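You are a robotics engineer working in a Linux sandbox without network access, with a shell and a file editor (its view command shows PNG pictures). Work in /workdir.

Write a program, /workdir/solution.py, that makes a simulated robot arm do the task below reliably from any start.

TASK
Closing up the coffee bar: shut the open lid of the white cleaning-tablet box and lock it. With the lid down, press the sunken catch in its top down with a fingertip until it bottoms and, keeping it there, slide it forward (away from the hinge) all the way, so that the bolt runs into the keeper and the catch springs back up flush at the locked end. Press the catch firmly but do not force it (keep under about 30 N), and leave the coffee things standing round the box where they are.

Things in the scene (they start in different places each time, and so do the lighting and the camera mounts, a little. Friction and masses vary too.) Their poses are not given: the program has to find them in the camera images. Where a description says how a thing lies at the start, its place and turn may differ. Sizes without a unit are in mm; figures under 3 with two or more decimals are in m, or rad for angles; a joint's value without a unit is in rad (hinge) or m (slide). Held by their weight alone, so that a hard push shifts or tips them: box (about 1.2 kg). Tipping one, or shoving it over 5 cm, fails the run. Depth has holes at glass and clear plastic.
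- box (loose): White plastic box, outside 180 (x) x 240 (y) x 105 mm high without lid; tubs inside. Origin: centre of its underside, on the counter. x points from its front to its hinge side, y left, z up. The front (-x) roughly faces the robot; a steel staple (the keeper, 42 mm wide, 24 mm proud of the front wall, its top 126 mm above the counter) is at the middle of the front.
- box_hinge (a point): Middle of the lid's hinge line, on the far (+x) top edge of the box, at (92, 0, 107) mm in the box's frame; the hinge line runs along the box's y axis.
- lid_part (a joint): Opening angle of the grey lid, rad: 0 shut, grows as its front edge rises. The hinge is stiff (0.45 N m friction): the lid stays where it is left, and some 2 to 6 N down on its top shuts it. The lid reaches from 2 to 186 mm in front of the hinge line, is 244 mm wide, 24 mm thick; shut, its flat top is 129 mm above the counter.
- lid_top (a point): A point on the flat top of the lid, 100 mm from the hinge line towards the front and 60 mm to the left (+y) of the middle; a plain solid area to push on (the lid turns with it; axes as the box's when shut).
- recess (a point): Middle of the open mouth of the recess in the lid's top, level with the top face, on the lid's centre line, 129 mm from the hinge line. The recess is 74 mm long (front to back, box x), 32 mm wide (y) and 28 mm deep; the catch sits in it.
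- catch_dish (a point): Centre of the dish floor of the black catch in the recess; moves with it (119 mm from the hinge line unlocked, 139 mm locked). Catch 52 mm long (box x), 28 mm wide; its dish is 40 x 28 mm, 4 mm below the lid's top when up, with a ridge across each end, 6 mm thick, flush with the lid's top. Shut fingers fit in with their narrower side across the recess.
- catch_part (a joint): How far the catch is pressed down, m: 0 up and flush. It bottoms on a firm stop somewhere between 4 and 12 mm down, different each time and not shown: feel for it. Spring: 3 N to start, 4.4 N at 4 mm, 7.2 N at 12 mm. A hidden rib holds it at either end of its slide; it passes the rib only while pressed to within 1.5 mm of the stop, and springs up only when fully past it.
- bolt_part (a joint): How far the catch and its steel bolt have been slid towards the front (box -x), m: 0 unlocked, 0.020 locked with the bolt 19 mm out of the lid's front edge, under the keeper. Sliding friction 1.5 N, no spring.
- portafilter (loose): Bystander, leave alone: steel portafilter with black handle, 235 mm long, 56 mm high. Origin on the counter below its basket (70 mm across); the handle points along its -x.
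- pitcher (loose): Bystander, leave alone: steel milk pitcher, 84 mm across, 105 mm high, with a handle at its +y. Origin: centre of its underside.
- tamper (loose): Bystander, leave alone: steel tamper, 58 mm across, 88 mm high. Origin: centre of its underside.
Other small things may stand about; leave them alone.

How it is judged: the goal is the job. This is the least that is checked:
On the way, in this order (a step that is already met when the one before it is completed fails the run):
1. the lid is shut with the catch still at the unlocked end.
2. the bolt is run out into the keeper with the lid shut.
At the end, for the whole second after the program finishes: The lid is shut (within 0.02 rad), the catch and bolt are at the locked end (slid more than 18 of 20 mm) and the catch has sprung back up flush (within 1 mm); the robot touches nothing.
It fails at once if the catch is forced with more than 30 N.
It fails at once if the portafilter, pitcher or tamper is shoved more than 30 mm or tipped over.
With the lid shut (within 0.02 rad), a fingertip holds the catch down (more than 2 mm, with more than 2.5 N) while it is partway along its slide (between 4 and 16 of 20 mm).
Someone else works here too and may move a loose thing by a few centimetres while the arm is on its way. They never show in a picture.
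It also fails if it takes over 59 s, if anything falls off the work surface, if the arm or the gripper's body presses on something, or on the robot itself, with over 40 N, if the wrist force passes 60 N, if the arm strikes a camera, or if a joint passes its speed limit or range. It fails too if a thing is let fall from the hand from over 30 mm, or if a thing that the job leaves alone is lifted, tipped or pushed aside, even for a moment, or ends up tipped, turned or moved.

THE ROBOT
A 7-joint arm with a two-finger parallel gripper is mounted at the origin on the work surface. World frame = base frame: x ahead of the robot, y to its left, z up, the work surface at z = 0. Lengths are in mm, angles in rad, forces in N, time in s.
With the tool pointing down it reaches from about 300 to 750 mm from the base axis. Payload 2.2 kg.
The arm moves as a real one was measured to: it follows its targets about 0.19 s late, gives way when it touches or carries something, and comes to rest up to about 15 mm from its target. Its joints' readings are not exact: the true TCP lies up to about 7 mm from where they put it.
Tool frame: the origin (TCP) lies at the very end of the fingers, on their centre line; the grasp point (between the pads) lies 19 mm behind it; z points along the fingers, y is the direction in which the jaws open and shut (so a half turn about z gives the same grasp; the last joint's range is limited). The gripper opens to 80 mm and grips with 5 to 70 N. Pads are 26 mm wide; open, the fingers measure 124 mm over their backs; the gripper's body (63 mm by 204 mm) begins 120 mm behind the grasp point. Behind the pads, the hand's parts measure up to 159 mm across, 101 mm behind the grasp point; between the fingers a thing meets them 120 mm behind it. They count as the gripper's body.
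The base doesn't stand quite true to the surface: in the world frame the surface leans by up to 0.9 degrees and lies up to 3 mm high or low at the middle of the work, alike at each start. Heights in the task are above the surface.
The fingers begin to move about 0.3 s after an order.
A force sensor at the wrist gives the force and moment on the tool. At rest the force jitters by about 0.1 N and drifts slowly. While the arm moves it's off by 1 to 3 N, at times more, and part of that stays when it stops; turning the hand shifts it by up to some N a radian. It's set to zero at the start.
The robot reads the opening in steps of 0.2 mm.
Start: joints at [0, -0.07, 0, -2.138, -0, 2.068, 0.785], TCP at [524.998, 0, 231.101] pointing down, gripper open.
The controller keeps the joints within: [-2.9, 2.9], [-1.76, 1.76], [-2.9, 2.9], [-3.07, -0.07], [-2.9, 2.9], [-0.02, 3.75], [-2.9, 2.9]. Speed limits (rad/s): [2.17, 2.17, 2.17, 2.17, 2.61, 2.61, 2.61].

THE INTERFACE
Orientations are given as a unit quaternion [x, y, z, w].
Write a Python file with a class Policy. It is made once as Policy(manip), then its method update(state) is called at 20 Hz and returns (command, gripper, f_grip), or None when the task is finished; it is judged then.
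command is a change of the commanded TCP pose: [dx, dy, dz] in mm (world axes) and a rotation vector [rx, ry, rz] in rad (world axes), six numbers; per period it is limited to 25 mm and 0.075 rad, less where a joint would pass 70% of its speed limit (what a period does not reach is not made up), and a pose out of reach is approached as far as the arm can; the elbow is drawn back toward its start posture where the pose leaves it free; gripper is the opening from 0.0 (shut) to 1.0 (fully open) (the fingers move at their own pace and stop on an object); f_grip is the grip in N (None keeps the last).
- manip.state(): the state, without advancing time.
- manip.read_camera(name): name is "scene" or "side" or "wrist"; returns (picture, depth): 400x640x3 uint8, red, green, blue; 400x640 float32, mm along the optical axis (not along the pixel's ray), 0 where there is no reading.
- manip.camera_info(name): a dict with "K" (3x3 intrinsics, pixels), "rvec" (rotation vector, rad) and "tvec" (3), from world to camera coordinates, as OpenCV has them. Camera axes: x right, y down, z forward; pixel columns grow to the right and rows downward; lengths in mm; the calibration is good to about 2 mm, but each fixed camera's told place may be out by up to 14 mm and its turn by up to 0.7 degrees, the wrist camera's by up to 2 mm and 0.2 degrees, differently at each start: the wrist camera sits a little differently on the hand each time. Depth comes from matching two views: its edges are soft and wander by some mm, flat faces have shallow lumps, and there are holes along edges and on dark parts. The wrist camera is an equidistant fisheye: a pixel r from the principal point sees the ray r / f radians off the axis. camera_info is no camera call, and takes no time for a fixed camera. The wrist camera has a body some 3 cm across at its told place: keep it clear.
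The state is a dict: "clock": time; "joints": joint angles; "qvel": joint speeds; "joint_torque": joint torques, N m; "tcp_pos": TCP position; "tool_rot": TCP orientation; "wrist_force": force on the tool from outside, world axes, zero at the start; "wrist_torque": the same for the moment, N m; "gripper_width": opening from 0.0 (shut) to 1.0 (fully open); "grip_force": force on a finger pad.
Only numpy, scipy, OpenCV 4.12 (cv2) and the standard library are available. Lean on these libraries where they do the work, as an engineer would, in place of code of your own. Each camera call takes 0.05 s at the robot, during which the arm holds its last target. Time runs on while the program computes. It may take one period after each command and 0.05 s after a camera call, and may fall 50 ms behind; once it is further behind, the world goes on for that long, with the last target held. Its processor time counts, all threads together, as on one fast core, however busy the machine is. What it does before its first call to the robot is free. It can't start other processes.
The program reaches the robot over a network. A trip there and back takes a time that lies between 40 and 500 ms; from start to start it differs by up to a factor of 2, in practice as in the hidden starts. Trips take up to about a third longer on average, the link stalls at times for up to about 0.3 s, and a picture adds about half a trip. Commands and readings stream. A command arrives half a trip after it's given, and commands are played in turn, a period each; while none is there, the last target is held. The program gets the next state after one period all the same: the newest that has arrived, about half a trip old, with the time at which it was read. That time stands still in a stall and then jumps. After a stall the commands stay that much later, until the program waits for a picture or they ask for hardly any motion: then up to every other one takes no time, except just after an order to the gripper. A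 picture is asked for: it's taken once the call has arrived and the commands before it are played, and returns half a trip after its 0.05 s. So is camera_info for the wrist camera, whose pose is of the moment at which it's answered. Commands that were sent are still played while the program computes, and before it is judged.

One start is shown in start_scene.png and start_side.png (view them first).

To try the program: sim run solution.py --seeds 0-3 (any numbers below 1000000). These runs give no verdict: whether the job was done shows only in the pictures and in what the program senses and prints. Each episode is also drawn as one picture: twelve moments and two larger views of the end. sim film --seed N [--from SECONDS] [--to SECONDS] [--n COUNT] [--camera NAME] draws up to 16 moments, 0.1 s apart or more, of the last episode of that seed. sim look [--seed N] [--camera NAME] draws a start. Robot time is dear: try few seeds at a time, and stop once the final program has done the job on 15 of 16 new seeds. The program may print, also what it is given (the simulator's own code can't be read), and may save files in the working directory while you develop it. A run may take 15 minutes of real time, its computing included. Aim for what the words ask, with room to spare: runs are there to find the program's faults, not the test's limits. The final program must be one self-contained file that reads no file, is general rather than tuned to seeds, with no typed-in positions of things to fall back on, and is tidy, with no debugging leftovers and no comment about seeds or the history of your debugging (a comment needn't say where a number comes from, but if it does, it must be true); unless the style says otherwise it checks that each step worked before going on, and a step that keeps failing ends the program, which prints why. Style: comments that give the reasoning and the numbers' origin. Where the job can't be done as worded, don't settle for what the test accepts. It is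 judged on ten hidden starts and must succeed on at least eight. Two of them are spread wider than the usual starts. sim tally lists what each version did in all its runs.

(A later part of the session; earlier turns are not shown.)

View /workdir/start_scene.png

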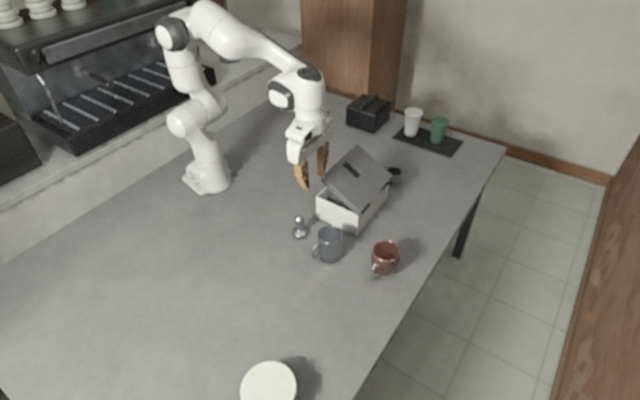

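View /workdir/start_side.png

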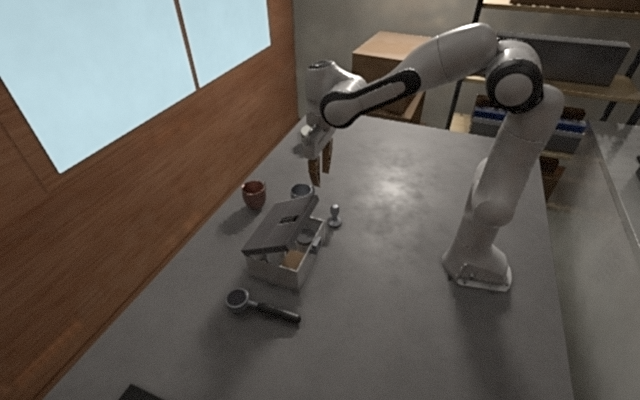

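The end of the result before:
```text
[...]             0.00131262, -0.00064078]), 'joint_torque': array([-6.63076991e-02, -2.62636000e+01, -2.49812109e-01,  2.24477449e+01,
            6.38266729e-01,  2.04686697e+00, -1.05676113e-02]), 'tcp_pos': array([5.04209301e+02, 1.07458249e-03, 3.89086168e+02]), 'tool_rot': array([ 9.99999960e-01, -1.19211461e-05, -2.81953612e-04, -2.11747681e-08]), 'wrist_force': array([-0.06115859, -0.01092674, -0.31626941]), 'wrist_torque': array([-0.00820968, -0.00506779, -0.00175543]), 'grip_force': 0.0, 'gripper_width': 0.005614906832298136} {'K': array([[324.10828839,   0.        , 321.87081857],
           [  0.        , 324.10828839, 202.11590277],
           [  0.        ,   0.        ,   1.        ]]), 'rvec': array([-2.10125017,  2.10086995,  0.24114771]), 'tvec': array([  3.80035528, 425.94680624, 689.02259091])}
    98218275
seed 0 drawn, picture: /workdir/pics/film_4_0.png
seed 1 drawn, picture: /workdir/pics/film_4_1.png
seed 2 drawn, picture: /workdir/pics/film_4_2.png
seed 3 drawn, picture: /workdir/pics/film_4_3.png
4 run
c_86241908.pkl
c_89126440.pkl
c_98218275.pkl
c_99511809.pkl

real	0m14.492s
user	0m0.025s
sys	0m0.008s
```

```bash
cd /workdir; cd data; mv c_86241908.pkl c0.pkl; mv c_99511809.pkl c1.pkl; mv c_89126440.pkl c2.pkl; mv c_98218275.pkl c3.pkl; cd ..; cat > an.py <<'E'
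import numpy as np,pickle,cv2
from scipy.spatial.transform import Rotation as R
np.set_printoptions(precision=2,suppress=True,linewidth=160)
def cloud(d,info,fish):
    K=info['K'];v,u=np.mgrid[:400,:640]
    x=(u-K[0,2])/K[0,0];y=(v-K[1,2])/K[1,1]
    if fish:
        r=np.hypot(x,y)+1e-9;x,y=x*np.tan(r)/r,y*np.tan(r)/r
    P=np.dstack([x*d,y*d,d]);Rm=R.from_rotvec(info['rvec']).as_matrix()
    return (P-info['tvec'])@Rm
if __name__=='__main__':
  rows=[]
  for s in range(4):
    D,log=pickle.load(open(f'data/c{s}.pkl','rb'))
    im,d,info,st=D['1','wrist'];P=cloud(d,info,1)
    h=cv2.applyColorMap(np.clip(P[...,2]+10,0,255).astype('u1'),cv2.COLORMAP_TURBO);h[d==0]=0
    i2,d2,f2,_=D['1','scene'];P2=cloud(d2,f2,0)
    h2=cv2.applyColorMap(np.clip(P2[...,2]+10,0,255).astype('u1'),cv2.COLORMAP_TURBO);h2[d2==0]=0
    rows.append(np.hstack([im[...,::-1],h,h2]))
    Rm=R.from_rotvec(info['rvec']).as_matrix();c=-Rm.T@info['tvec'];Rt=R.from_quat(st['tool_rot']).as_matrix()
    print(Rt.T@(c-st['tcp_pos']),Rt.T@Rm.T)
    if s==0:
      for a,c in log: print(round(a['clock'],3),a['tcp_pos'],a['wrist_force'],round(a['gripper_width'],3))
  cv2.imwrite('m0.png',np.vstack(rows))
E
python3 an.py
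```

View /workdir/m0.png

```text
[  66.28   -3.46 -185.94] [[ 0.   -0.97 -0.23]
 [ 1.    0.   -0.  ]
 [ 0.   -0.23  0.97]]
0.0 [525.14   0.01 230.39] [0. 0. 0.] 0.999
0.892 [525.15  -0.01 230.39] [ 0.12 -0.12  0.19] 0.999
0.925 [525.15   0.   230.4 ] [ 0.01  0.04 -0.11] 0.999
0.967 [525.15  -0.   230.39] [-0.07 -0.28  0.09] 0.999
1.033 [525.14  -0.01 230.39] [0.04 0.03 0.1 ] 0.999
1.067 [525.14   0.   230.39] [-0.02  0.07  0.08] 0.999
1.142 [525.66  -0.01 231.06] [-0.11  0.2  -1.  ] 0.999
1.167 [526.     0.01 231.89] [-0.06  0.08 -1.43] 0.999
1.217 [526.64  -0.01 234.77] [ 0.38  0.27 -1.7 ] 0.999
1.267 [527.27  -0.   239.43] [-0.17  0.27 -1.32] 0.999
1.333 [528.1    0.01 248.12] [-0.78  0.3  -1.12] 0.999
1.392 [528.72   0.   257.47] [-0.1   0.68 -0.84] 0.999
1.442 [529.19  -0.01 265.82] [ 0.15 -0.76 -0.1 ] 0.999
1.467 [529.38  -0.02 269.86] [ 0.23  0.08 -0.04] 0.999
1.533 [529.33   0.   280.22] [-0.54  0.55 -0.35] 0.999
1.592 [529.01   0.   289.14] [-0.3   0.64  0.24] 0.999
1.625 [528.8   -0.   294.25] [0.01 0.63 0.71] 0.999
1.692 [528.45  -0.01 304.62] [-0.09 -0.25 -0.68] 0.999
1.725 [528.3   -0.01 309.86] [ 0.24  0.71 -0.57] 0.999
1.767 [528.17   0.02 316.48] [-0.28  1.04 -0.76] 0.999
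1.833 [527.96   0.   327.15] [-0.07  0.17 -0.3 ] 0.999
1.867 [527.87  -0.   332.49] [ 0.41 -0.06 -0.09] 0.999
1.925 [527.72  -0.01 341.89] [ 0.96  0.39 -0.23] 0.999
1.983 [527.58  -0.01 351.26] [-0.02 -0.35 -0.14] 0.999
2.033 [527.41  -0.01 359.32] [ 0.89  0.46 -0.02] 0.999
2.058 [527.29   0.02 363.36] [ 0.22  0.17 -0.03] 0.999
2.1 [527.01  -0.01 370.04] [-0.32  0.05  1.08] 0.999
2.167 [526.64  -0.01 378.98] [-0.26  0.07  1.  ] 0.999
2.217 [525.97  -0.02 383.34] [-0.5  -0.25  1.29] 0.999
2.283 [524.22  -0.02 386.2 ] [-0.29  0.23  0.22] 0.999
2.3 [523.67   0.01 386.6 ] [-0.29  0.66  0.46] 0.999
2.383 [521.16  -0.02 388.17] [-0.2  -0.17 -0.32] 0.94
2.442 [519.48  -0.01 388.85] [ 0.06  0.41 -0.19] 0.876
2.467 [518.68  -0.01 389.  ] [0.25 0.3  0.11] 0.845
2.542 [515.78   0.01 389.13] [-0.48 -0.08 -0.  ] 0.752
2.592 [513.49   0.01 389.09] [-0.25  0.03 -0.11] 0.691
2.625 [511.96   0.   389.1 ] [ 0.08 -0.28 -0.19] 0.651
2.683 [509.59   0.   389.26] [-0.31 -0.01 -0.43] 0.578
2.733 [507.97   0.   389.48] [-0.16  0.3  -0.6 ] 0.517
2.792 [506.57  -0.01 389.73] [-0.11  0.35 -0.23] 0.444
2.842 [505.76  -0.02 389.9 ] [-0.05 -0.06 -0.02] 0.382
2.875 [505.34   0.   389.91] [-0.1  -0.16 -0.22] 0.34
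2.933 [504.85  -0.03 389.86] [ 0.06  0.08 -0.09] 0.267
2.975 [504.64   0.01 389.76] [-0.14 -0.13  0.06] 0.216
3.033 [504.48  -0.   389.55] [ 0.15 -0.17 -0.2 ] 0.143
3.058 [504.43   0.01 389.48] [ 0.13 -0.03 -0.11] 0.112
3.108 [504.34   0.01 389.32] [ 0.39  0.49 -0.04] 0.051
3.192 [504.23   0.   389.13] [ 0.24 -0.15 -0.29] 0.008
3.233 [504.22  -0.   389.1 ] [ 0.05 -0.11 -0.53] 0.006
3.283 [504.21  -0.01 389.09] [-0.06  0.01 -0.09] 0.006
3.342 [504.2    0.02 389.07] [ 0.11 -0.01 -0.06] 0.006
3.392 [504.21  -0.02 389.08] [0.28 0.05 0.02] 0.006
3.433 [504.2   -0.   389.08] [ 0.15  0.03 -0.12] 0.006
3.483 [504.19   0.01 389.06] [ 0.11 -0.02  0.02] 0.006
3.542 [504.2   -0.   389.06] [ 0.14 -0.06 -0.07] 0.006
3.567 [504.22  -0.   389.09] [ 0.14 -0.02  0.03] 0.006
3.617 [504.21  -0.02 389.07] [ 0.06  0.11 -0.01] 0.006
3.692 [504.2   -0.01 389.07] [ 0.2   0.02 -0.2 ] 0.006
3.733 [504.21   0.01 389.08] [ 0.17  0.11 -0.22] 0.006
3.783 [504.21  -0.   389.08] [ 0.05 -0.29 -0.2 ] 0.006
3.842 [504.22  -0.02 389.08] [-0.03 -0.12 -0.19] 0.006
3.892 [504.19   0.02 389.07] [ 0.08  0.13 -0.21] 0.006
3.942 [504.2   -0.01 389.08] [ 0.08  0.12 -0.3 ] 0.006
3.958 [504.21  -0.   389.08] [ 0.3  -0.13  0.02] 0.006
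4.033 [504.2    0.   389.06] [-0.09  0.11  0.02] 0.006
4.092 [504.22   0.01 389.08] [ 0.06  0.23 -0.15] 0.006
4.142 [504.21   0.   389.07] [-0.14 -0.13 -0.2 ] 0.006
4.183 [504.22   0.   389.09] [ 0.07 -0.06 -0.29] 0.006
4.233 [504.22   0.   389.08] [ 0.23 -0.05 -0.16] 0.006
4.275 [504.21  -0.02 389.07] [0.18 0.04 0.07] 0.006
[  66.28   -3.44 -185.95] [[ 0.   -0.97 -0.23]
 [ 1.    0.   -0.  ]
 [ 0.   -0.23  0.97]]
[  66.28   -3.45 -185.95] [[ 0.   -0.97 -0.23]
 [ 1.    0.   -0.  ]
 [ 0.   -0.23  0.97]]
[  66.27   -3.45 -185.94] [[ 0.   -0.97 -0.23]
 [ 1.    0.   -0.  ]
 [ 0.   -0.23  0.97]]
```

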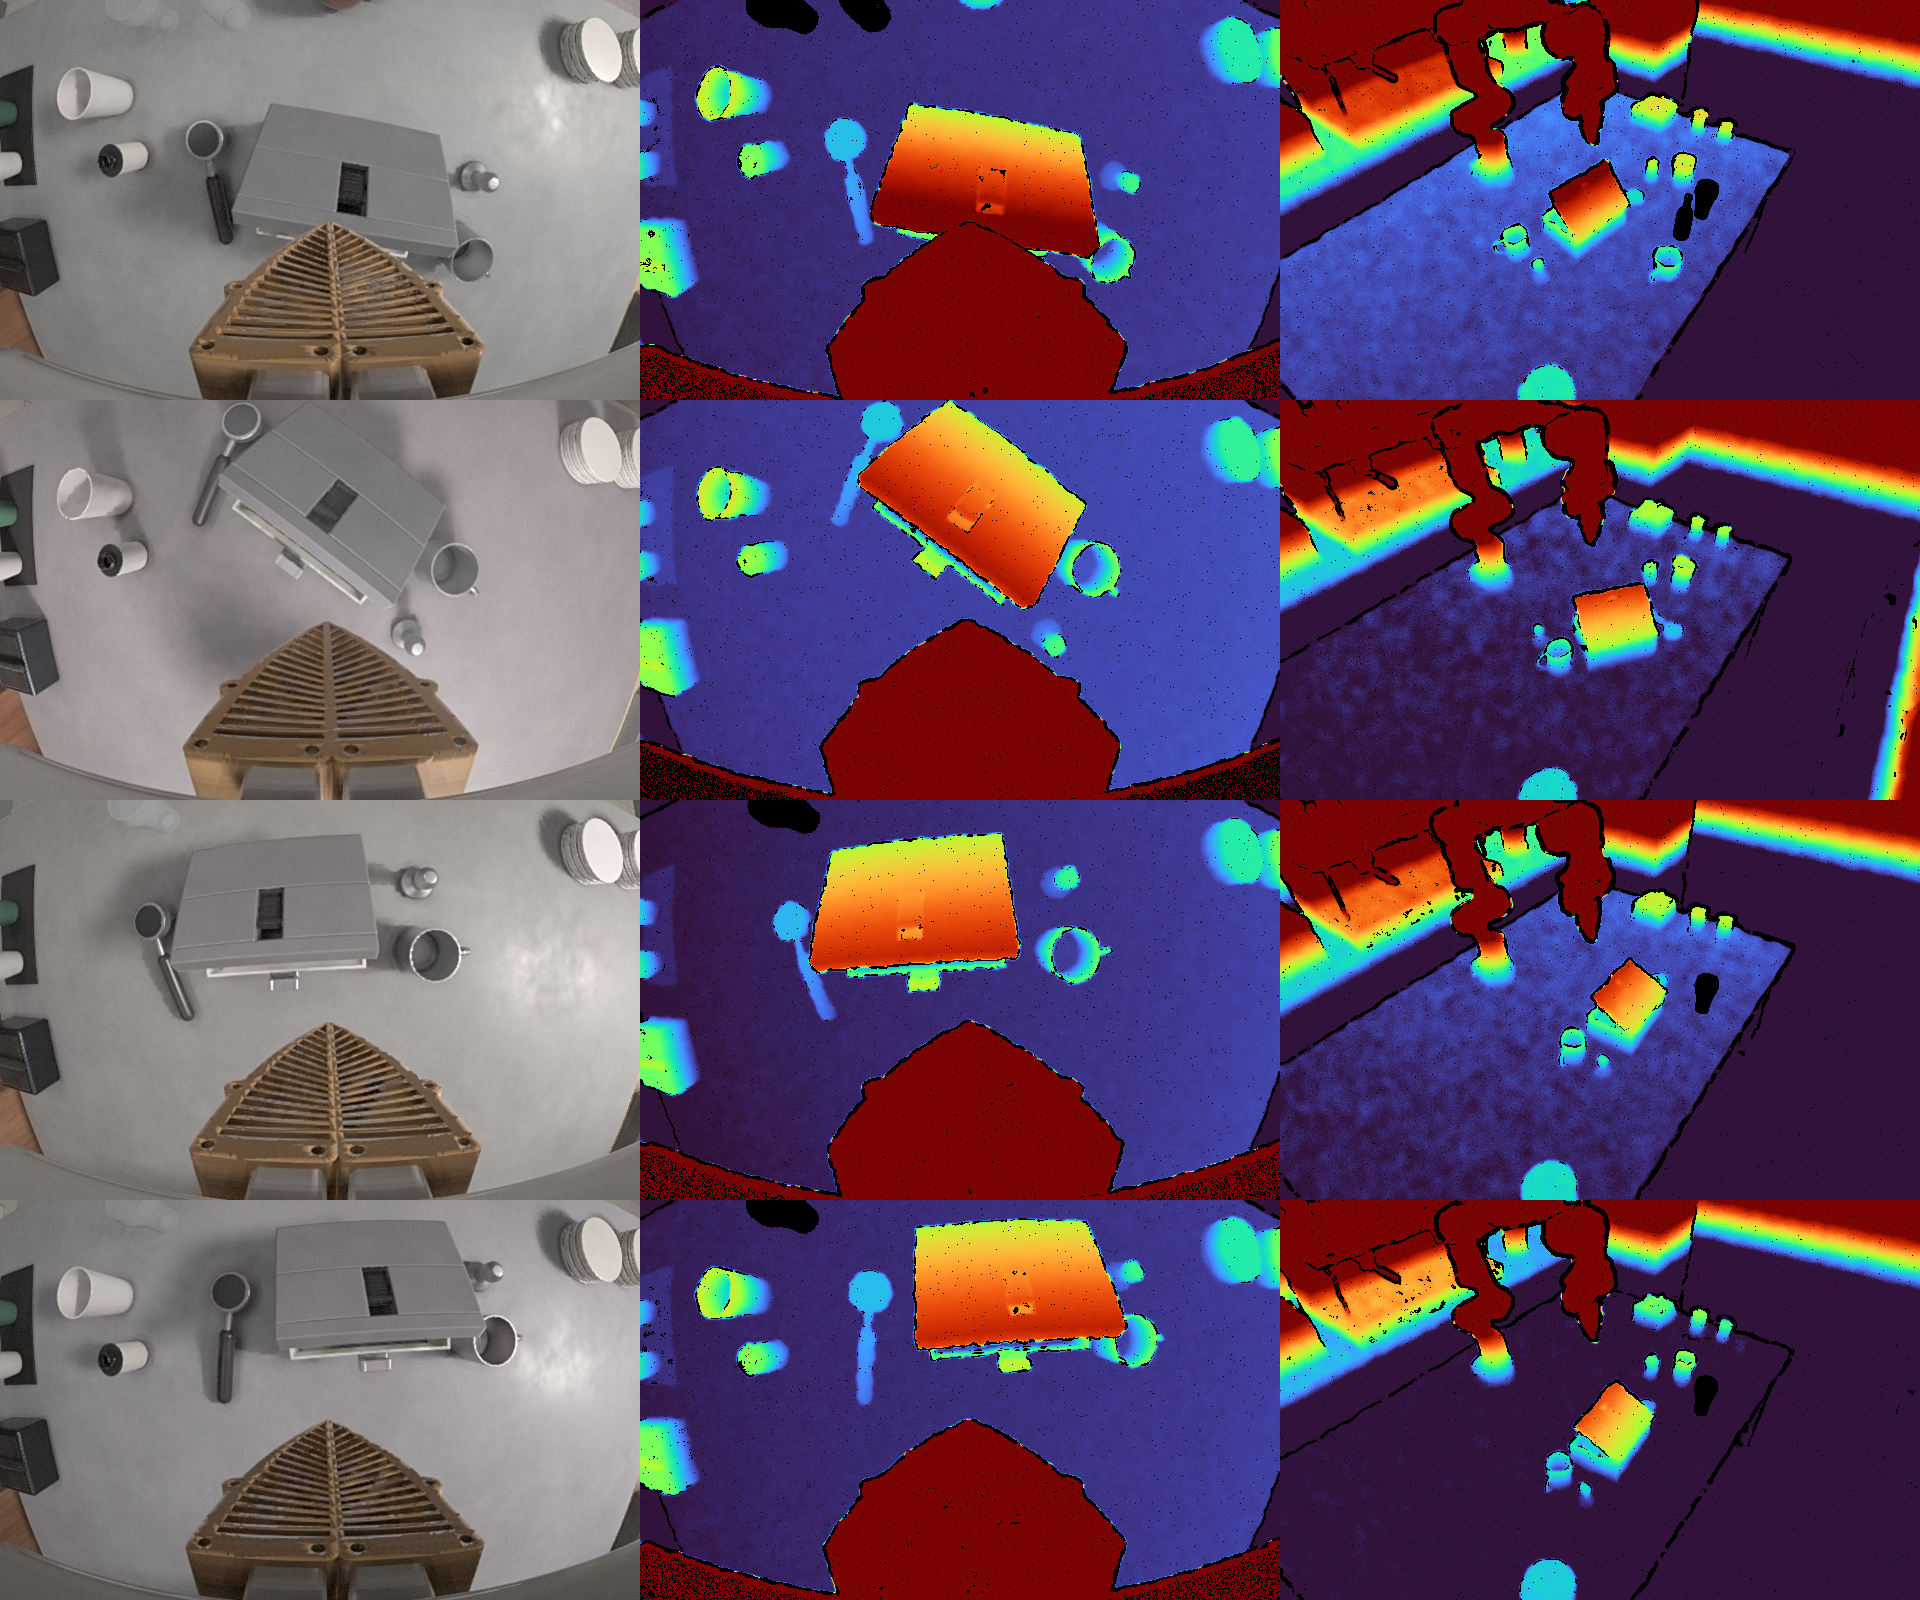

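```bash
cd /workdir; cat > an2.py <<'E'
from an import *
out=[]
for s in range(4):
  D,log=pickle.load(open(f'data/c{s}.pkl','rb'))
  for tag in '01':
    im,d,info,st=D[tag,'wrist'];P=cloud(d,info,1)
    Rt=R.from_quat(st['tool_rot']).as_matrix();T=(P-st['tcp_pos'])@Rt
    m=(im[...,0].astype(int)-im[...,2]>30)&(d>0)&(T[...,2]<8)&(np.abs(T[...,1])<90)&(np.abs(T[...,0])<40)
    m=cv2.erode(m.astype('u1'),np.ones((3,3)))>0
    Q=T[m]
    pc=R.from_rotvec(info['rvec']).apply(st['tcp_pos'])+info['tvec'];th=np.arctan2(np.hypot(*pc[:2]),pc[2]);uv=pc[:2]/np.hypot(*pc[:2])*th*info['K'][0,0]+info['K'][:2,2]
    if s==2:
      for z in range(0,-70,-4):
        q=Q[np.abs(Q[:,2]-z)<2]
        if len(q)>3: print(tag,z,len(q),np.percentile(q[:,0],[2,98]),np.percentile(q[:,1],[2,98]))
    if tag=='1':
      c=cv2.resize(im[200:280,290:370,::-1],None,fx=6,fy=6,interpolation=cv2.INTER_CUBIC);cv2.circle(c,tuple(((uv-[290,200]+.5)*6).astype(int)),3,(0,0,255),-1);out.append(c);print(uv)
D,_=pickle.load(open('data/c2.pkl','rb'))
a=[cv2.resize(D[t,c][0][y:y+80,x:x+80,::-1],None,fx=6,fy=6,interpolation=cv2.INTER_CUBIC) for t,c,x,y in [('0','scene',275,125),('1','scene',275,70),('0','side',280,120),('1','side',280,60)]]
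cv2.imwrite('m0.png',np.vstack([np.hstack(out),np.hstack(a)]))
E
python3 an2.py
```

View /workdir/m0.png

```text
[327.77 239.42]
[327.73 239.41]
0 -8 54 [-10.64  11.26] [-43.41  46.22]
0 -12 110 [-9.76 11.31] [-44.46  45.84]
0 -16 173 [-9.26 11.55] [-48.    49.21]
0 -20 175 [-8.73 11.81] [-50.02  49.73]
0 -24 233 [-8.29 11.79] [-51.48  52.31]
0 -28 229 [-9.18 11.64] [-52.08  53.35]
0 -32 325 [-8.   11.44] [-55.08  55.65]
0 -36 274 [-9.9  11.29] [-56.03  56.13]
0 -40 389 [-9.38 11.12] [-57.7   58.25]
0 -44 352 [-9.43 11.16] [-58.5   59.58]
0 -48 434 [-9.66 11.33] [-60.04  61.61]
0 -52 490 [-10.12  11.53] [-61.78  62.75]
0 -56 503 [-9.57 11.44] [-63.6   62.17]
0 -60 567 [-10.25  11.69] [-64.67  65.25]
0 -64 583 [-9.83 11.5 ] [-65.96  66.35]
0 -68 707 [-9.39 11.6 ] [-66.47  66.59]
1 -4 6 [ 9.24 10.9 ] [1.28 3.51]
1 -8 33 [ 8.71 11.23] [-3.49  5.09]
1 -12 36 [ 9.04 11.92] [-4.78  6.29]
1 -16 107 [ 7.76 11.72] [-8.34  9.05]
1 -20 93 [ 8.23 11.72] [-9.53 10.67]
1 -24 143 [ 8.36 11.38] [-11.38  12.55]
1 -28 120 [ 8.2  11.23] [-12.51  14.1 ]
1 -32 149 [ 8.63 11.58] [-15.2   15.73]
1 -36 175 [ 8.95 11.33] [-16.62  19.01]
1 -40 241 [ 8.63 11.46] [-18.13  19.05]
1 -44 294 [ 8.72 11.43] [-19.51  21.11]
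1 -48 309 [ 8.95 11.38] [-21.05  22.13]
1 -52 319 [ 8.97 11.45] [-22.86  23.26]
1 -56 363 [ 9.07 11.71] [-24.09  25.16]
1 -60 406 [ 9.42 11.8 ] [-25.84  25.78]
1 -64 402 [ 9.18 11.74] [-26.74  26.65]
1 -68 500 [ 9.33 11.77] [-27.09  27.76]
[327.74 239.42]
[327.75 239.4 ]
```

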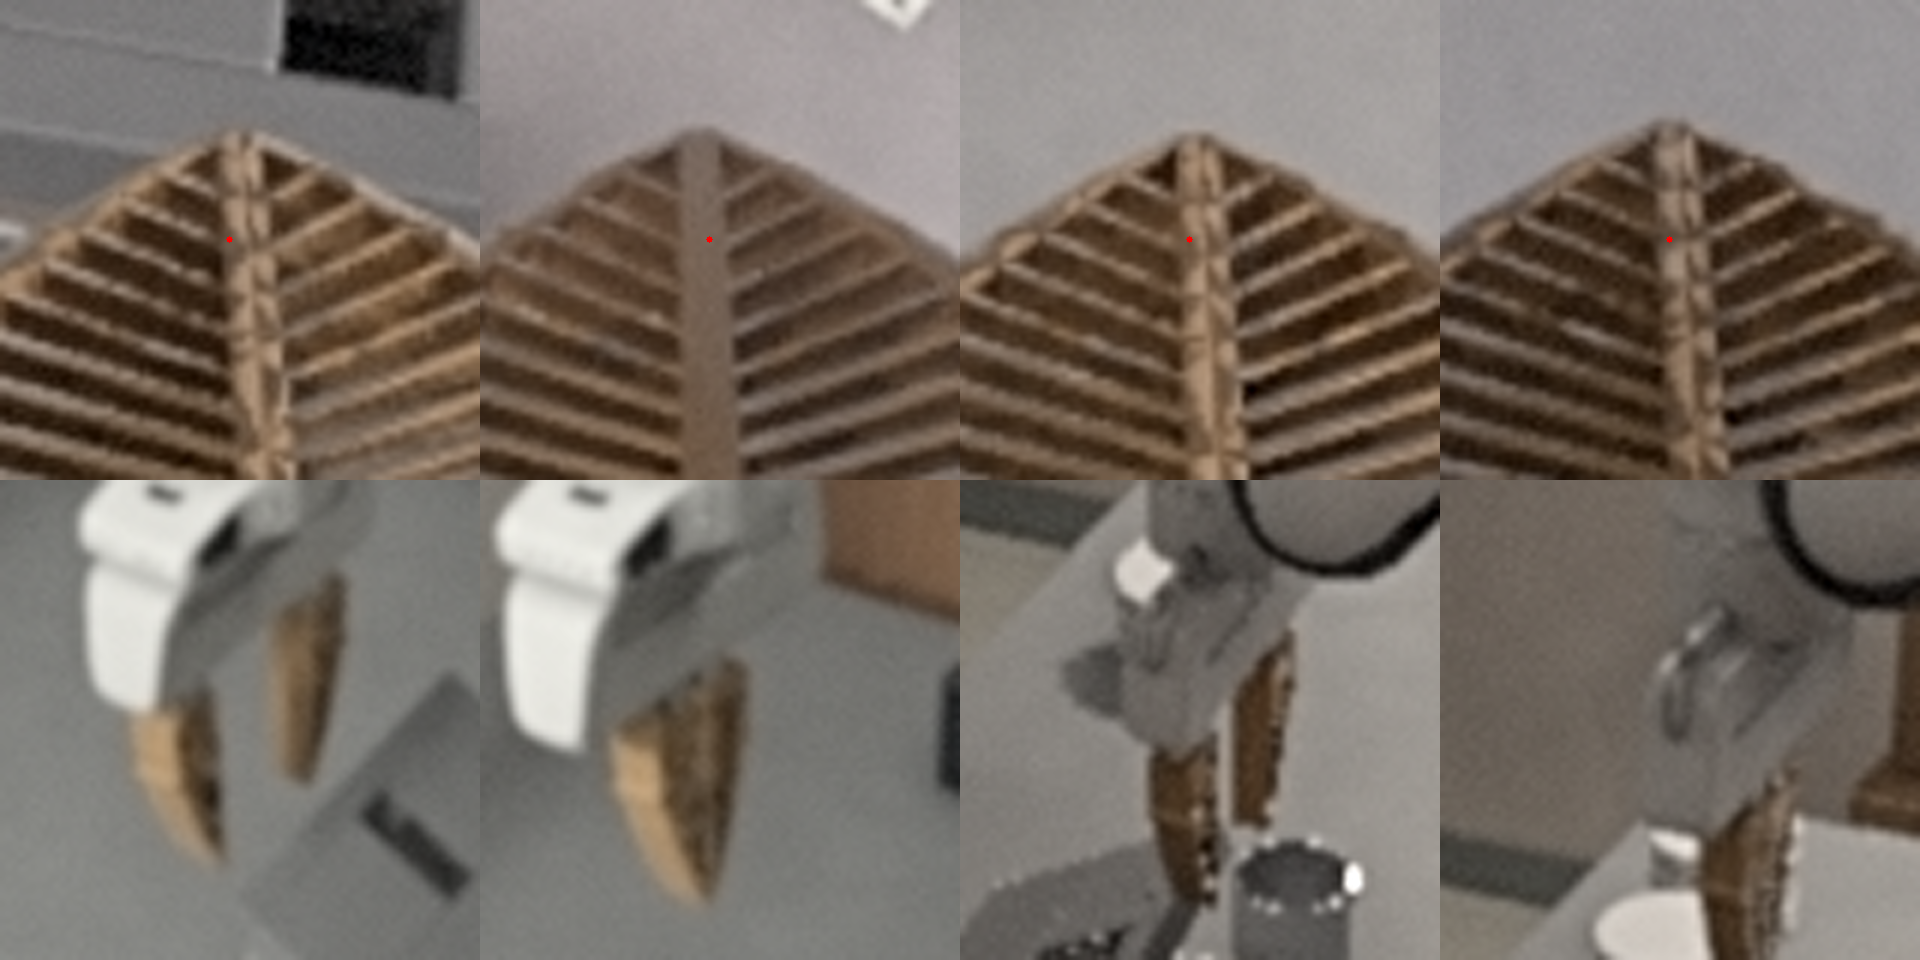

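```bash
cd /workdir; cat > ident.py <<'E'
import numpy as np, pickle
from scipy.spatial.transform import Rotation as R
np.set_printoptions(precision=2,suppress=True,linewidth=160)
class Policy:
    def __init__(s,m):
        s.m=m; s.g=s.run(); s.c=np.array([525,0,231.1,0,0,0]);s.log=[]
    def update(s,st):
        s.st=st
        c=next(s.g,None)
        if c: s.c=s.c+c[0]
        s.log.append((st,s.c))
        return c
    def mv(s,d,n,w=14):
        d=np.r_[d,np.zeros(6-len(d))]
        for i in range(n): yield (d/n,0,20)
        for i in range(w): yield (np.zeros(6),0,20)
        print(d,s.c[:3],'err',s.st['tcp_pos']-s.c[:3],'rot',1000*((R.from_quat(s.st['tool_rot'])*R.from_quat([1,0,0,0]).inv()).as_rotvec()-s.c[3:]),s.st['wrist_force'])
    def run(s):
        yield from s.mv([0,0,30],10)
        yield from s.mv([-80,0,0],15)
        for ax in range(3):
            for k in [3,3,3,3,3,3,-3,-3,-3,-3,-3,-3]:
                yield from s.mv(np.eye(3)[ax]*k,2)
        yield from s.mv([0,0,0,0,0,.5],15,20)
        yield from s.mv([0,60,0],15,20)
        yield from s.mv([0,0,0],1,40)
        yield from s.mv([0,-60,0],15,20)
        yield from s.mv([0,0,0,0,0,-1],25,20)
        yield from s.mv([60,0,0],15,20)
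        yield from s.mv([0,0,60],15,20)
        yield from s.mv([0,0,-60],60,20)
        pickle.dump(s.log,open('data/id.pkl','wb'))
E
sim run ident.py --seeds 1
```

```text
seed 1: ran (49.91 s)
  peaks (forces smoothed over 0.04 s; joint_speed as a share of its limit): {'wrist_N': 0.66, 'joint_speed': 0.3}
  printed:
    [ 0.  0. 30.  0.  0.  0.] [525.    0.  261.1] err [ 4.52 -0.01 -6.73] rot [-0.   -6.57 -0.02] [-0.22  0.07 -0.27]
    [-80.   0.   0.   0.   0.   0.] [445.    0.  261.1] err [ 7.62  0.01 -2.24] rot [0.01 3.5  0.  ] [-0.13  0.3  -0.36]
    [3. 0. 0. 0. 0. 0.] [448.    0.  261.1] err [ 4.26  0.   -2.69] rot [-0.    4.41  0.02] [ 0.08  0.15 -0.26]
    [3. 0. 0. 0. 0. 0.] [451.    0.  261.1] err [ 1.26  0.02 -2.67] rot [0.   4.41 0.02] [ 0.01  0.14 -0.12]
    [3. 0. 0. 0. 0. 0.] [454.    0.  261.1] err [-1.76  0.01 -2.68] rot [ 0.02  4.43 -0.01] [-0.25 -0.13 -0.06]
    [3. 0. 0. 0. 0. 0.] [457.    0.  261.1] err [-4.79 -0.01 -2.89] rot [-0.02  4.9  -0.  ] [ 0.08  0.17 -0.16]
    [3. 0. 0. 0. 0. 0.] [460.    0.  261.1] err [-5.11  0.01 -3.05] rot [-0.    5.54  0.02] [-0.29  0.28  0.19]
    [3. 0. 0. 0. 0. 0.] [463.    0.  261.1] err [-5.19  0.   -3.01] rot [-0.01  5.67  0.01] [-0.22 -0.26 -0.07]
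    [-3. -0. -0.  0.  0.  0.] [460.    0.  261.1] err [-2.1   0.01 -2.99] rot [-0.01  5.63  0.01] [-0.2   0.22  0.03]
    [-3. -0. -0.  0.  0.  0.] [457.    0.  261.1] err [ 0.91  0.   -2.97] rot [ 0.01  5.61 -0.  ] [-0.22 -0.17  0.3 ]
    [-3. -0. -0.  0.  0.  0.] [454.    0.  261.1] err [ 3.9   0.   -2.99] rot [-0.02  5.65  0.01] [-0.23 -0.06  0.16]
    [-3. -0. -0.  0.  0.  0.] [451.    0.  261.1] err [ 6.92 -0.   -2.96] rot [ 0.01  5.58 -0.03] [-0.26  0.02  0.06]
    [-3. -0. -0.  0.  0.  0.] [448.    0.  261.1] err [ 7.98  0.01 -3.21] rot [-0.    5.95  0.03] [ 0.29  0.02 -0.06]
    [-3. -0. -0.  0.  0.  0.] [445.    0.  261.1] err [ 8.07  0.01 -3.13] rot [ 0.03  5.53 -0.01] [-0.03 -0.11 -0.05]
    [0. 3. 0. 0. 0. 0.] [445.    3.  261.1] err [ 7.96 -2.8  -3.21] rot [-0.01  5.69  0.45] [0.23 0.11 0.18]
    [0. 3. 0. 0. 0. 0.] [445.    6.  261.1] err [ 7.95 -3.17 -3.23] rot [-0.31  5.72  6.28] [ 0.15  0.29 -0.09]
    [0. 3. 0. 0. 0. 0.] [445.    9.  261.1] err [ 7.93 -3.59 -3.22] rot [-0.82  5.69 12.07] [-0.39 -0.15  0.05]
    [0. 3. 0. 0. 0. 0.] [445.   12.  261.1] err [ 7.88 -3.72 -3.23] rot [-1.25  5.71 13.98] [-0.01 -0.26 -0.08]
    [0. 3. 0. 0. 0. 0.] [445.   15.  261.1] err [ 7.83 -3.71 -3.2 ] rot [-1.58  5.63 14.11] [-0.06  0.14  0.07]
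    [0. 3. 0. 0. 0. 0.] [445.   18.  261.1] err [ 7.74 -3.74 -3.21] rot [-1.85  5.63 14.12] [ 0.07 -0.18 -0.02]
    [-0. -3. -0.  0.  0.  0.] [445.   15.  261.1] err [ 7.73 -0.73 -3.23] rot [-1.89  5.68 14.04] [0.14 0.16 0.06]
    [-0. -3. -0.  0.  0.  0.] [445.   12.  261.1] err [ 7.79  0.56 -3.21] rot [-0.61  5.67 10.04] [ 0.13 -0.11  0.24]
    [-0. -3. -0.  0.  0.  0.] [445.    9.  261.1] err [ 7.85  1.52 -3.2 ] rot [0.89 5.69 5.33] [-0.06 -0.18  0.05]
    [-0. -3. -0.  0.  0.  0.] [445.    6.  261.1] err [ 7.88  2.69 -3.22] rot [2.26 5.72 1.01] [-0.05  0.05 -0.28]
    [-0. -3. -0.  0.  0.  0.] [445.    3.  261.1] err [ 7.9   3.74 -3.24] rot [ 3.41  5.8  -3.45] [-0.11 -0.02  0.26]
    [-0. -3. -0.  0.  0.  0.] [445.    0.  261.1] err [ 7.95  4.06 -3.23] rot [ 3.81  5.75 -9.43] [ 0.03  0.19 -0.06]
    [0. 0. 3. 0. 0. 0.] [445.    0.  264.1] err [ 8.3   3.93 -4.05] rot [ 3.94  0.96 -9.72] [-0.11  0.43  0.08]
    [0. 0. 3. 0. 0. 0.] [445.    0.  267.1] err [ 7.92  3.72 -5.02] rot [  4.    -1.6  -10.19] [0.18 0.22 0.23]
    [0. 0. 3. 0. 0. 0.] [445.    0.  270.1] err [ 6.81  3.53 -6.  ] rot [  4.09  -2.24 -10.57] [-0.03  0.09 -0.09]
    [0. 0. 3. 0. 0. 0.] [445.    0.  273.1] err [ 5.7   3.4  -7.02] rot [  4.17  -2.82 -10.85] [ 0.05  0.18 -0.17]
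    [0. 0. 3. 0. 0. 0.] [445.    0.  276.1] err [ 4.84  3.31 -7.84] rot [  4.19  -3.35 -10.97] [ 0.21  0.03 -0.28]
    [0. 0. 3. 0. 0. 0.] [445.    0.  279.1] err [ 4.82  3.24 -7.85] rot [  4.24  -3.4  -11.14] [ 0.2   0.05 -0.04]
    [-0. -0. -3.  0.  0.  0.] [445.    0.  276.1] err [ 4.79  3.17 -4.85] rot [  4.27  -3.36 -11.31] [ 0.08 -0.03 -0.07]
    [-0. -0. -3.  0.  0.  0.] [445.    0.  273.1] err [ 4.8   3.11 -1.86] rot [  4.24  -3.34 -11.42] [ 0.29 -0.08 -0.1 ]
    [-0. -0. -3.  0.  0.  0.] [445.    0.  270.1] err [3.94 3.08 0.09] rot [  4.23  -1.12 -11.5 ] [0.15 0.02 0.09]
    [-0. -0. -3.  0.  0.  0.] [445.    0.  267.1] err [1.92 3.05 0.66] rot [  4.14   4.03 -11.53] [0.28 0.17 0.11]
    [-0. -0. -3.  0.  0.  0.] [445.    0.  264.1] err [-0.03  3.    1.31] rot [  4.09   9.02 -11.63] [ 0.37  0.18 -0.04]
    [-0. -0. -3.  0.  0.  0.] [445.    0.  261.1] err [-1.7   2.97  1.66] rot [  3.99  14.67 -11.65] [ 0.17 -0.3   0.06]
    [0.  0.  0.  0.  0.  0.5] [445.    0.  261.1] err [-1.26  3.34  1.68] rot [ 16.37  10.01 -19.05] [-0.04  0.32  0.14]
    [ 0. 60.  0.  0.  0.  0.] [445.   60.  261.1] err [-3.   -5.04  0.04] rot [-9.4  13.4  16.47] [0.18 0.02 0.29]
    [0. 0. 0. 0. 0. 0.] [445.   60.  261.1] err [-3.12 -4.    0.08] rot [-5.86 12.78 15.16] [-0.18 -0.03  0.04]
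    [  0. -60.   0.   0.   0.   0.] [445.    0.  261.1] err [ 0.34  5.44 -0.13] rot [ 19.99   8.07 -16.82] [0.27 0.32 0.01]
    [ 0.  0.  0.  0.  0. -1.] [445.    0.  261.1] err [ 0.36 -4.74 -0.06] rot [-20.47   7.77  22.02] [-0.04  0.16  0.28]
    [60.  0.  0.  0.  0.  0.] [505.    0.  261.1] err [-5.17 -3.49 -3.6 ] rot [-9.84  5.79 16.21] [-0.52  0.01  0.04]
    [ 0.  0. 60.  0.  0.  0.] [505.    0.  321.1] err [ 3.98 -2.88 -6.34] rot [-4.56 -5.87 15.66] [-0.24  0.02  0.08]
    [  0.   0. -60.   0.   0.   0.] [505.    0.  261.1] err [-1.89 -2.32  0.96] rot [-6.92 15.47 15.07] [-0.03 -0.07  0.14]
seed 1 drawn, picture: /workdir/pics/film_5_1.png
1 run
```

```bash
cd /workdir; cat > an3.py <<'E'
from an import *
DH=[(0,333,0),(0,0,-1),(0,316,1),(82.5,0,1),(-82.5,384,-1),(0,0,1),(88,0,1)]
def jac(q,tcp):
    Rm=np.eye(3);p=np.zeros(3);J=[]
    for (a,d,al),t in zip(DH,q):
        p=p+Rm[:,0]*a;Rm=Rm@R.from_euler('XZ',[al*np.pi/2,t]).as_matrix();p=p+Rm[:,2]*d
        J.append(np.r_[np.cross(Rm[:,2],tcp-p),Rm[:,2]])
    return np.array(J).T,Rm.T@(tcp-p)
if __name__=='__main__':
  log=pickle.load(open('data/id.pkl','rb'))
  for i,(st,c) in enumerate(log[:-1]):
    if i>3 and ((np.any(log[i+1][1]!=c) and np.all(log[i-1][1]==c)) or (i>len(log)-155 and i%3==0)):
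      J,t=jac(st['joints'],st['tcp_pos'])
      e=np.r_[c[:3]-st['tcp_pos'],(R.from_rotvec(c[3:])*R.from_quat([1,0,0,0])*R.from_quat(st['tool_rot']).inv()).as_rotvec()]
      print(i,c[[0,1,2,5]],1000*np.linalg.pinv(J)@e,np.round(1000*st['joints']))
  print(t)
E
python3 an3.py
```

```text
23 [525.    0.  261.1   0. ] [  0.   -12.46   0.     4.86   0.02 -24.02   0.02] [   -0.   -81.    -0. -2090.    -0.  2017.   785.]
52 [445.    0.  261.1   0. ] [ -0.01 -28.47  -0.01 -22.43  -0.02  -2.84   0.01] [    0.  -308.     0. -2315.     0.  2004.   785.]
68 [448.    0.  261.1   0. ] [  0.   -19.1    0.   -12.28  -0.01  -2.44  -0.01] [    0.  -308.    -0. -2316.     0.  2004.   785.]
84 [451.    0.  261.1   0. ] [-0.01 -9.81 -0.01 -3.4  -0.01 -2.   -0.01] [    0.  -308.     0. -2316.     0.  2004.   785.]
100 [454.    0.  261.1   0. ] [ 0.01 -0.5   0.    5.5  -0.   -1.58 -0.02] [    0.  -308.    -0. -2316.    -0.  2004.   785.]
116 [457.    0.  261.1   0. ] [-0.    8.37  0.   14.43  0.01 -1.19  0.02] [   -0.  -307.     0. -2316.    -0.  2004.   785.]
132 [460.    0.  261.1   0. ] [-0.01  8.83 -0.01 15.18 -0.01 -0.86  0.01] [    0.  -299.    -0. -2308.     0.  2004.   785.]
148 [463.    0.  261.1   0. ] [ 0.01  8.84  0.01 15.18 -0.   -0.67  0.  ] [    0.  -289.    -0. -2299.    -0.  2004.   785.]
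164 [460.    0.  261.1   0. ] [ 0.   -0.76  0.    5.78  0.   -0.92  0.01] [   -0.  -289.    -0. -2299.    -0.  2004.   785.]
180 [457.    0.  261.1   0. ] [ -0.01 -10.02  -0.    -3.18  -0.01  -1.18   0.02] [    0.  -289.     0. -2299.     0.  2004.   785.]
196 [454.    0.  261.1   0. ] [  0.01 -19.28   0.01 -12.21  -0.01  -1.46  -0.01] [   -0.  -289.    -0. -2299.     0.  2004.   785.]
212 [451.    0.  261.1   0. ] [  0.   -28.56   0.   -21.23   0.    -1.71  -0.  ] [    0.  -289.    -0. -2299.    -0.  2004.   785.]
228 [448.    0.  261.1   0. ] [  0.01 -32.68   0.02 -24.47   0.    -2.15   0.02] [   -0.  -294.    -0. -2304.    -0.  2004.   785.]
244 [445.    0.  261.1   0. ] [ -0.   -32.5    0.01 -24.16  -0.01  -2.76   0.01] [    0.  -304.    -0. -2313.     0.  2004.   785.]
260 [445.    3.  261.1   0. ] [  2.29 -32.18   3.6  -23.68   1.22  -2.75   5.62] [    0.  -304.    -0. -2314.     0.  2004.   785.]
276 [445.    6.  261.1   0. ] [  1.91 -32.08   4.58 -23.6    1.96  -2.77  11.76] [    5.  -304.     1. -2314.    -0.  2004.   785.]
292 [445.    9.  261.1   0. ] [  1.6  -31.92   5.55 -23.47   2.85  -2.78  17.75] [   10.  -304.     3. -2314.     0.  2004.   785.]
308 [445.   12.  261.1   0. ] [  1.51 -31.73   5.71 -23.25   3.42  -2.76  19.46] [   15.  -304.     4. -2314.    -0.  2004.   790.]
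324 [445.   15.  261.1   0. ] [  1.56 -31.43   5.64 -22.99   3.73  -2.8   19.41] [   20.  -304.     5. -2314.     0.  2004.   796.]
340 [445.   18.  261.1   0. ] [  1.61 -31.09   5.58 -22.63   4.    -2.74  19.35] [   26.  -304.     6. -2314.     0.  2004.   803.]
356 [445.   15.  261.1   0. ] [ -0.87 -31.4    1.77 -22.98   2.73  -2.76  13.64] [   26.  -304.     6. -2314.     0.  2004.   803.]
372 [445.   12.  261.1   0. ] [ -1.5  -31.66   0.43 -23.24   0.73  -2.76   8.6 ] [   26.  -304.     2. -2314.     0.  2004.   803.]
388 [445.    9.  261.1   0. ] [ -1.83 -31.89  -0.5  -23.45  -1.4   -2.75   3.65] [   26.  -304.    -3. -2314.     0.  2004.   803.]
404 [445.    6.  261.1   0. ] [ -2.32 -32.09  -1.68 -23.59  -3.41  -2.78  -1.38] [   26.  -304.    -8. -2314.    -0.  2004.   803.]
420 [445.    3.  261.1   0. ] [ -2.72 -32.18  -2.87 -23.69  -5.25  -2.8   -6.58] [   25.  -304.   -12. -2314.     0.  2004.   803.]
436 [445.    0.  261.1   0. ] [ -2.3  -32.2   -3.77 -23.71  -6.05  -2.81 -12.65] [   21.  -304.   -13. -2314.     0.  2004.   803.]
452 [445.    0.  264.1   0. ] [ -2.15 -29.5   -3.69 -17.75  -5.96 -10.85 -12.68] [   20.  -309.   -13. -2314.    -0.  2004.   803.]
468 [445.    0.  267.1   0. ] [ -1.86 -26.65  -3.45 -11.78  -5.91 -16.54 -12.74] [   20.  -314.   -13. -2314.    -0.  2002.   803.]
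484 [445.    0.  270.1   0. ] [ -1.64 -23.2   -3.28  -5.75  -5.85 -19.76 -12.76] [   20.  -319.   -13. -2314.    -0.  1997.   803.]
500 [445.    0.  273.1   0. ] [ -1.48 -19.8   -3.17   0.35  -5.86 -23.06 -12.78] [   19.  -325.   -13. -2314.    -0.  1992.   803.]
516 [445.    0.  276.1   0. ] [ -1.33 -17.02  -3.05   5.29  -5.84 -25.7  -12.8 ] [   19.  -329.   -13. -2313.    -0.  1987.   803.]
532 [445.    0.  279.1   0. ] [ -1.23 -16.7   -2.96   5.61  -5.81 -25.83 -12.79] [   19.  -331.   -13. -2307.    -0.  1979.   803.]
548 [445.    0.  276.1   0. ] [ -1.16 -14.85  -2.93  -0.46  -5.77 -17.82 -12.84] [   19.  -331.   -13. -2307.    -0.  1979.   803.]
564 [445.    0.  273.1   0. ] [ -1.11 -13.02  -2.91  -6.54  -5.74  -9.9  -12.89] [   19.  -331.   -13. -2307.    -0.  1979.   803.]
580 [445.    0.  270.1   0. ] [ -1.09 -11.18  -2.91 -10.42  -5.75  -2.   -12.96] [   19.  -331.   -13. -2309.     0.  1979.   803.]
596 [445.    0.  267.1   0. ] [ -1.05  -9.29  -2.87 -11.25  -5.76   5.93 -12.96] [   18.  -331.   -13. -2314.    -0.  1979.   803.]
612 [445.    0.  264.1   0. ] [ -1.01  -7.37  -2.83 -12.25  -5.78  13.82 -12.97] [   18.  -331.   -13. -2319.    -0.  1979.   803.]
628 [445.    0.  261.1   0. ] [ -1.01  -7.11  -2.81 -14.09  -5.82  21.61 -12.98] [   18.  -329.   -13. -2323.     0.  1979.   803.]
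663 [445.    0.  261.1   0.5] [ -0.44  -7.27   1.14 -13.95 -14.72  20.01 -12.53] [   45.  -329.   -42. -2323.     0.  1981.   310.]
739 [445.   60.  261.1   0.5] [ 1.02  0.48  2.2  -2.29  8.99 14.47 14.63] [  105.  -324.    23. -2323.     0.  1987.   397.]
774 [445.    0.  261.1   0.5] [ -2.67 -12.53   1.19 -13.92 -19.57  13.43 -10.25] [   69.  -324.   -61. -2323.    -2.  1987.   313.]
816 [445.    0.  261.1  -0.5] [  0.89 -12.28  -1.34 -13.81  19.97  13.45  16.89] [  -57.  -324.    53. -2323.    -1.  1987.  1253.]
819 [445.    0.  261.1  -0.5] [  1.33 -12.3   -1.71 -13.85  19.83  13.47  13.77] [  -57.  -324.    53. -2323.    -1.  1987.  1256.]
822 [457.    0.  261.1  -0.5] [ 0.77 25.14 -0.86 21.35 18.08 15.66 14.3 ] [  -57.  -324.    53. -2323.    -1.  1987.  1257.]
825 [469.    0.  261.1  -0.5] [ 0.17 62.56  0.07 56.56 16.34 17.84 15.31] [  -57.  -324.    53. -2323.    -1.  1987.  1258.]
828 [481.    0.  261.1  -0.5] [-0.44 99.99  0.99 91.78 14.68 20.02 16.42] [  -57.  -324.    53. -2323.    -1.  1987.  1258.]
831 [493.    0.  261.1  -0.5] [ -1.05 137.23   1.96 127.01  12.93  22.13  17.61] [  -57.  -324.    53. -2323.    -1.  1987.  1259.]
834 [505.    0.  261.1  -0.5] [ -1.41 163.85   2.7  156.8   11.13  15.93  18.24] [  -57.  -314.    53. -2317.    -1.  1994.  1259.]
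837 [505.    0.  261.1  -0.5] [ -0.87 139.82   2.39 137.33  10.89   8.98  17.35] [  -57.  -291.    53. -2295.    -1.  1998.  1260.]
840 [505.    0.  261.1  -0.5] [ -0.06 101.81   2.11 103.84  10.7    3.74  16.53] [  -57.  -254.    53. -2259.    -1.  1999.  1261.]
843 [505.    0.  261.1  -0.5] [ 0.71 61.5   2.   66.23 10.42  1.01 15.89] [  -57.  -214.    52. -2219.    -1.  2000.  1262.]
846 [505.    0.  261.1  -0.5] [ 1.05 35.34  1.88 40.98 10.2  -0.   15.5 ] [  -56.  -188.    51. -2193.    -1.  2000.  1263.]
849 [505.    0.  261.1  -0.5] [ 1.2   9.92  1.74 18.65  9.7  -0.4  15.25] [  -54.  -163.    48. -2171.    -1.  1999.  1263.]
852 [505.    0.  261.1  -0.5] [ 1.07  6.13  1.59 15.06  9.33 -0.46 15.08] [  -51.  -159.    46. -2167.    -1.  1999.  1264.]
854 [505.    0.  261.1  -0.5] [ 1.01  6.13  1.55 14.56  9.11 -0.46 15.01] [  -50.  -159.    45. -2167.    -1.  2000.  1264.]
855 [505.    0.  265.1  -0.5] [  0.96   3.39   1.46  21.83   9.13 -10.66  14.82] [  -49.  -159.    44. -2166.    -1.  1999.  1264.]
858 [505.    0.  277.1  -0.5] [  0.9   -4.85   1.28  44.     9.15 -41.31  14.41] [  -47.  -159.    42. -2166.    -1.  1999.  1264.]
861 [505.    0.  289.1  -0.5] [  0.88 -13.09   1.16  66.4    9.18 -71.96  14.09] [  -45.  -159.    41. -2166.    -1.  1999.  1264.]
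864 [505.    0.  301.1  -0.5] [   0.84  -21.36    1.03   88.82    9.23 -102.61   13.81] [  -44.  -159.    39. -2166.    -1.  1999.  1264.]
867 [505.    0.  313.1  -0.5] [   0.78  -28.56    0.92  106.07    9.16 -133.     13.6 ] [  -42.  -159.    37. -2160.    -1.  1999.  1265.]
870 [505.    0.  321.1  -0.5] [   0.73  -30.68    0.94  105.63    8.83 -139.44   13.79] [  -41.  -159.    36. -2142.    -1.  1986.  1265.]
873 [505.    0.  321.1  -0.5] [   0.68  -25.52    1.12   76.55    8.21 -105.32   14.43] [  -39.  -159.    34. -2108.    -1.  1952.  1265.]
876 [505.    0.  321.1  -0.5] [  0.68 -21.61   1.25  58.28   7.89 -82.78  14.79] [  -38.  -161.    33. -2087.    -1.  1929.  1265.]
879 [505.    0.  321.1  -0.5] [  0.62 -13.94   1.41  26.42   7.37 -43.14  15.33] [  -36.  -166.    31. -2053.    -1.  1890.  1265.]
882 [505.    0.  321.1  -0.5] [  0.58  -9.74   1.51   9.37   7.03 -24.72  15.59] [  -35.  -169.    30. -2035.    -1.  1871.  1265.]
885 [505.    0.  321.1  -0.5] [  0.56  -9.44   1.53   7.15   6.89 -22.34  15.69] [  -34.  -169.    29. -2033.    -1.  1869.  1265.]
888 [505.    0.  321.1  -0.5] [  0.55  -9.44   1.57   7.17   6.67 -21.38  15.78] [  -33.  -169.    28. -2033.    -1.  1868.  1265.]
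889 [505.    0.  321.1  -0.5] [  0.55  -9.45   1.59   7.17   6.63 -21.33  15.78] [  -32.  -169.    28. -2033.    -1.  1868.  1265.]
891 [505.    0.  319.1  -0.5] [  0.57  -8.94   1.64   2.58   6.47 -16.17  15.89] [  -32.  -169.    27. -2033.    -1.  1868.  1265.]
894 [505.    0.  316.1  -0.5] [ 0.54 -8.2   1.65 -4.31  6.3  -8.54 15.94] [  -31.  -169.    26. -2033.    -1.  1868.  1265.]
897 [505.    0.  313.1  -0.5] [  0.55  -7.46   1.72 -11.17   6.1   -0.92  16.03] [  -30.  -169.    25. -2033.    -1.  1868.  1265.]
900 [505.    0.  310.1  -0.5] [  0.54  -6.71   1.75 -18.03   5.9    6.71  16.1 ] [  -28.  -169.    24. -2033.    -1.  1868.  1265.]
903 [505.    0.  307.1  -0.5] [  0.53  -5.98   1.79 -24.92   5.73  14.3   16.18] [  -28.  -169.    23. -2033.    -1.  1868.  1265.]
906 [505.    0.  304.1  -0.5] [  0.54  -5.19   1.84 -31.27   5.57  21.92  16.2 ] [  -27.  -169.    23. -2033.    -1.  1868.  1265.]
909 [505.    0.  301.1  -0.5] [  0.57  -4.44   1.87 -35.23   5.52  29.55  16.22] [  -26.  -169.    22. -2036.    -1.  1868.  1265.]
912 [505.    0.  298.1  -0.5] [  0.57  -4.38   1.89 -36.52   5.39  37.14  16.21] [  -25.  -168.    21. -2041.    -1.  1868.  1266.]
915 [505.    0.  295.1  -0.5] [  0.57  -4.68   1.89 -38.4    5.31  44.74  16.2 ] [  -25.  -167.    21. -2046.    -1.  1868.  1266.]
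918 [505.    0.  292.1  -0.5] [  0.56  -4.83   1.87 -40.     5.25  50.17  16.15] [  -24.  -166.    20. -2051.    -1.  1870.  1266.]
921 [505.    0.  289.1  -0.5] [  0.59  -4.8    1.91 -40.38   5.14  51.33  16.13] [  -23.  -164.    19. -2057.    -1.  1876.  1266.]
924 [505.    0.  286.1  -0.5] [  0.59  -4.74   1.93 -39.84   5.02  51.05  16.16] [  -23.  -163.    19. -2063.    -1.  1884.  1266.]
927 [505.    0.  283.1  -0.5] [  0.6   -4.32   1.94 -41.14   4.92  52.75  16.17] [  -22.  -162.    19. -2068.    -1.  1890.  1266.]
930 [505.    0.  280.1  -0.5] [  0.6   -4.18   1.95 -39.71   4.82  51.54  16.18] [  -22.  -161.    18. -2076.    -1.  1899.  1266.]
933 [505.    0.  277.1  -0.5] [  0.62  -3.9    1.99 -39.08   4.72  51.15  16.19] [  -21.  -159.    17. -2082.    -1.  1907.  1266.]
936 [505.    0.  274.1  -0.5] [  0.62  -3.57   1.99 -38.77   4.61  51.15  16.23] [  -21.  -158.    17. -2089.    -1.  1915.  1266.]
939 [505.    0.  271.1  -0.5] [  0.63  -3.14   2.02 -39.2    4.52  52.04  16.26] [  -20.  -157.    17. -2094.    -1.  1921.  1266.]
942 [505.    0.  268.1  -0.5] [  0.64  -3.02   2.03 -37.82   4.43  50.79  16.25] [  -20.  -155.    16. -2101.    -1.  1930.  1266.]
945 [505.    0.  265.1  -0.5] [  0.63  -2.62   2.03 -37.9    4.32  51.24  16.28] [  -20.  -154.    16. -2107.    -1.  1938.  1266.]
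948 [505.    0.  262.1  -0.5] [  0.67  -2.34   2.07 -37.25   4.27  50.87  16.26] [  -19.  -152.    16. -2114.    -1.  1946.  1266.]
951 [505.    0.  261.1  -0.5] [  0.65  -3.11   2.04 -33.4    4.19  46.23  16.27] [  -19.  -150.    15. -2119.    -1.  1953.  1266.]
954 [505.    0.  261.1  -0.5] [  0.67  -4.42   2.05 -27.99   4.16  39.45  16.25] [  -19.  -149.    15. -2124.    -1.  1960.  1267.]
957 [505.    0.  261.1  -0.5] [  0.68  -6.34   2.04 -21.03   4.11  30.63  16.2 ] [  -18.  -147.    15. -2131.    -1.  1968.  1267.]
960 [505.    0.  261.1  -0.5] [  0.68  -7.94   2.03 -16.34   4.06  24.82  16.21] [  -18.  -145.    14. -2136.    -1.  1974.  1267.]
963 [505.    0.  261.1  -0.5] [  0.67  -8.42   2.02 -15.24   4.    23.52  16.21] [  -17.  -145.    14. -2137.    -1.  1976.  1267.]
966 [505.    0.  261.1  -0.5] [  0.69  -8.42   2.05 -15.24   3.98  23.32  16.2 ] [  -17.  -145.    14. -2137.    -1.  1976.  1267.]
[ -0.   -0.  312.3]
```

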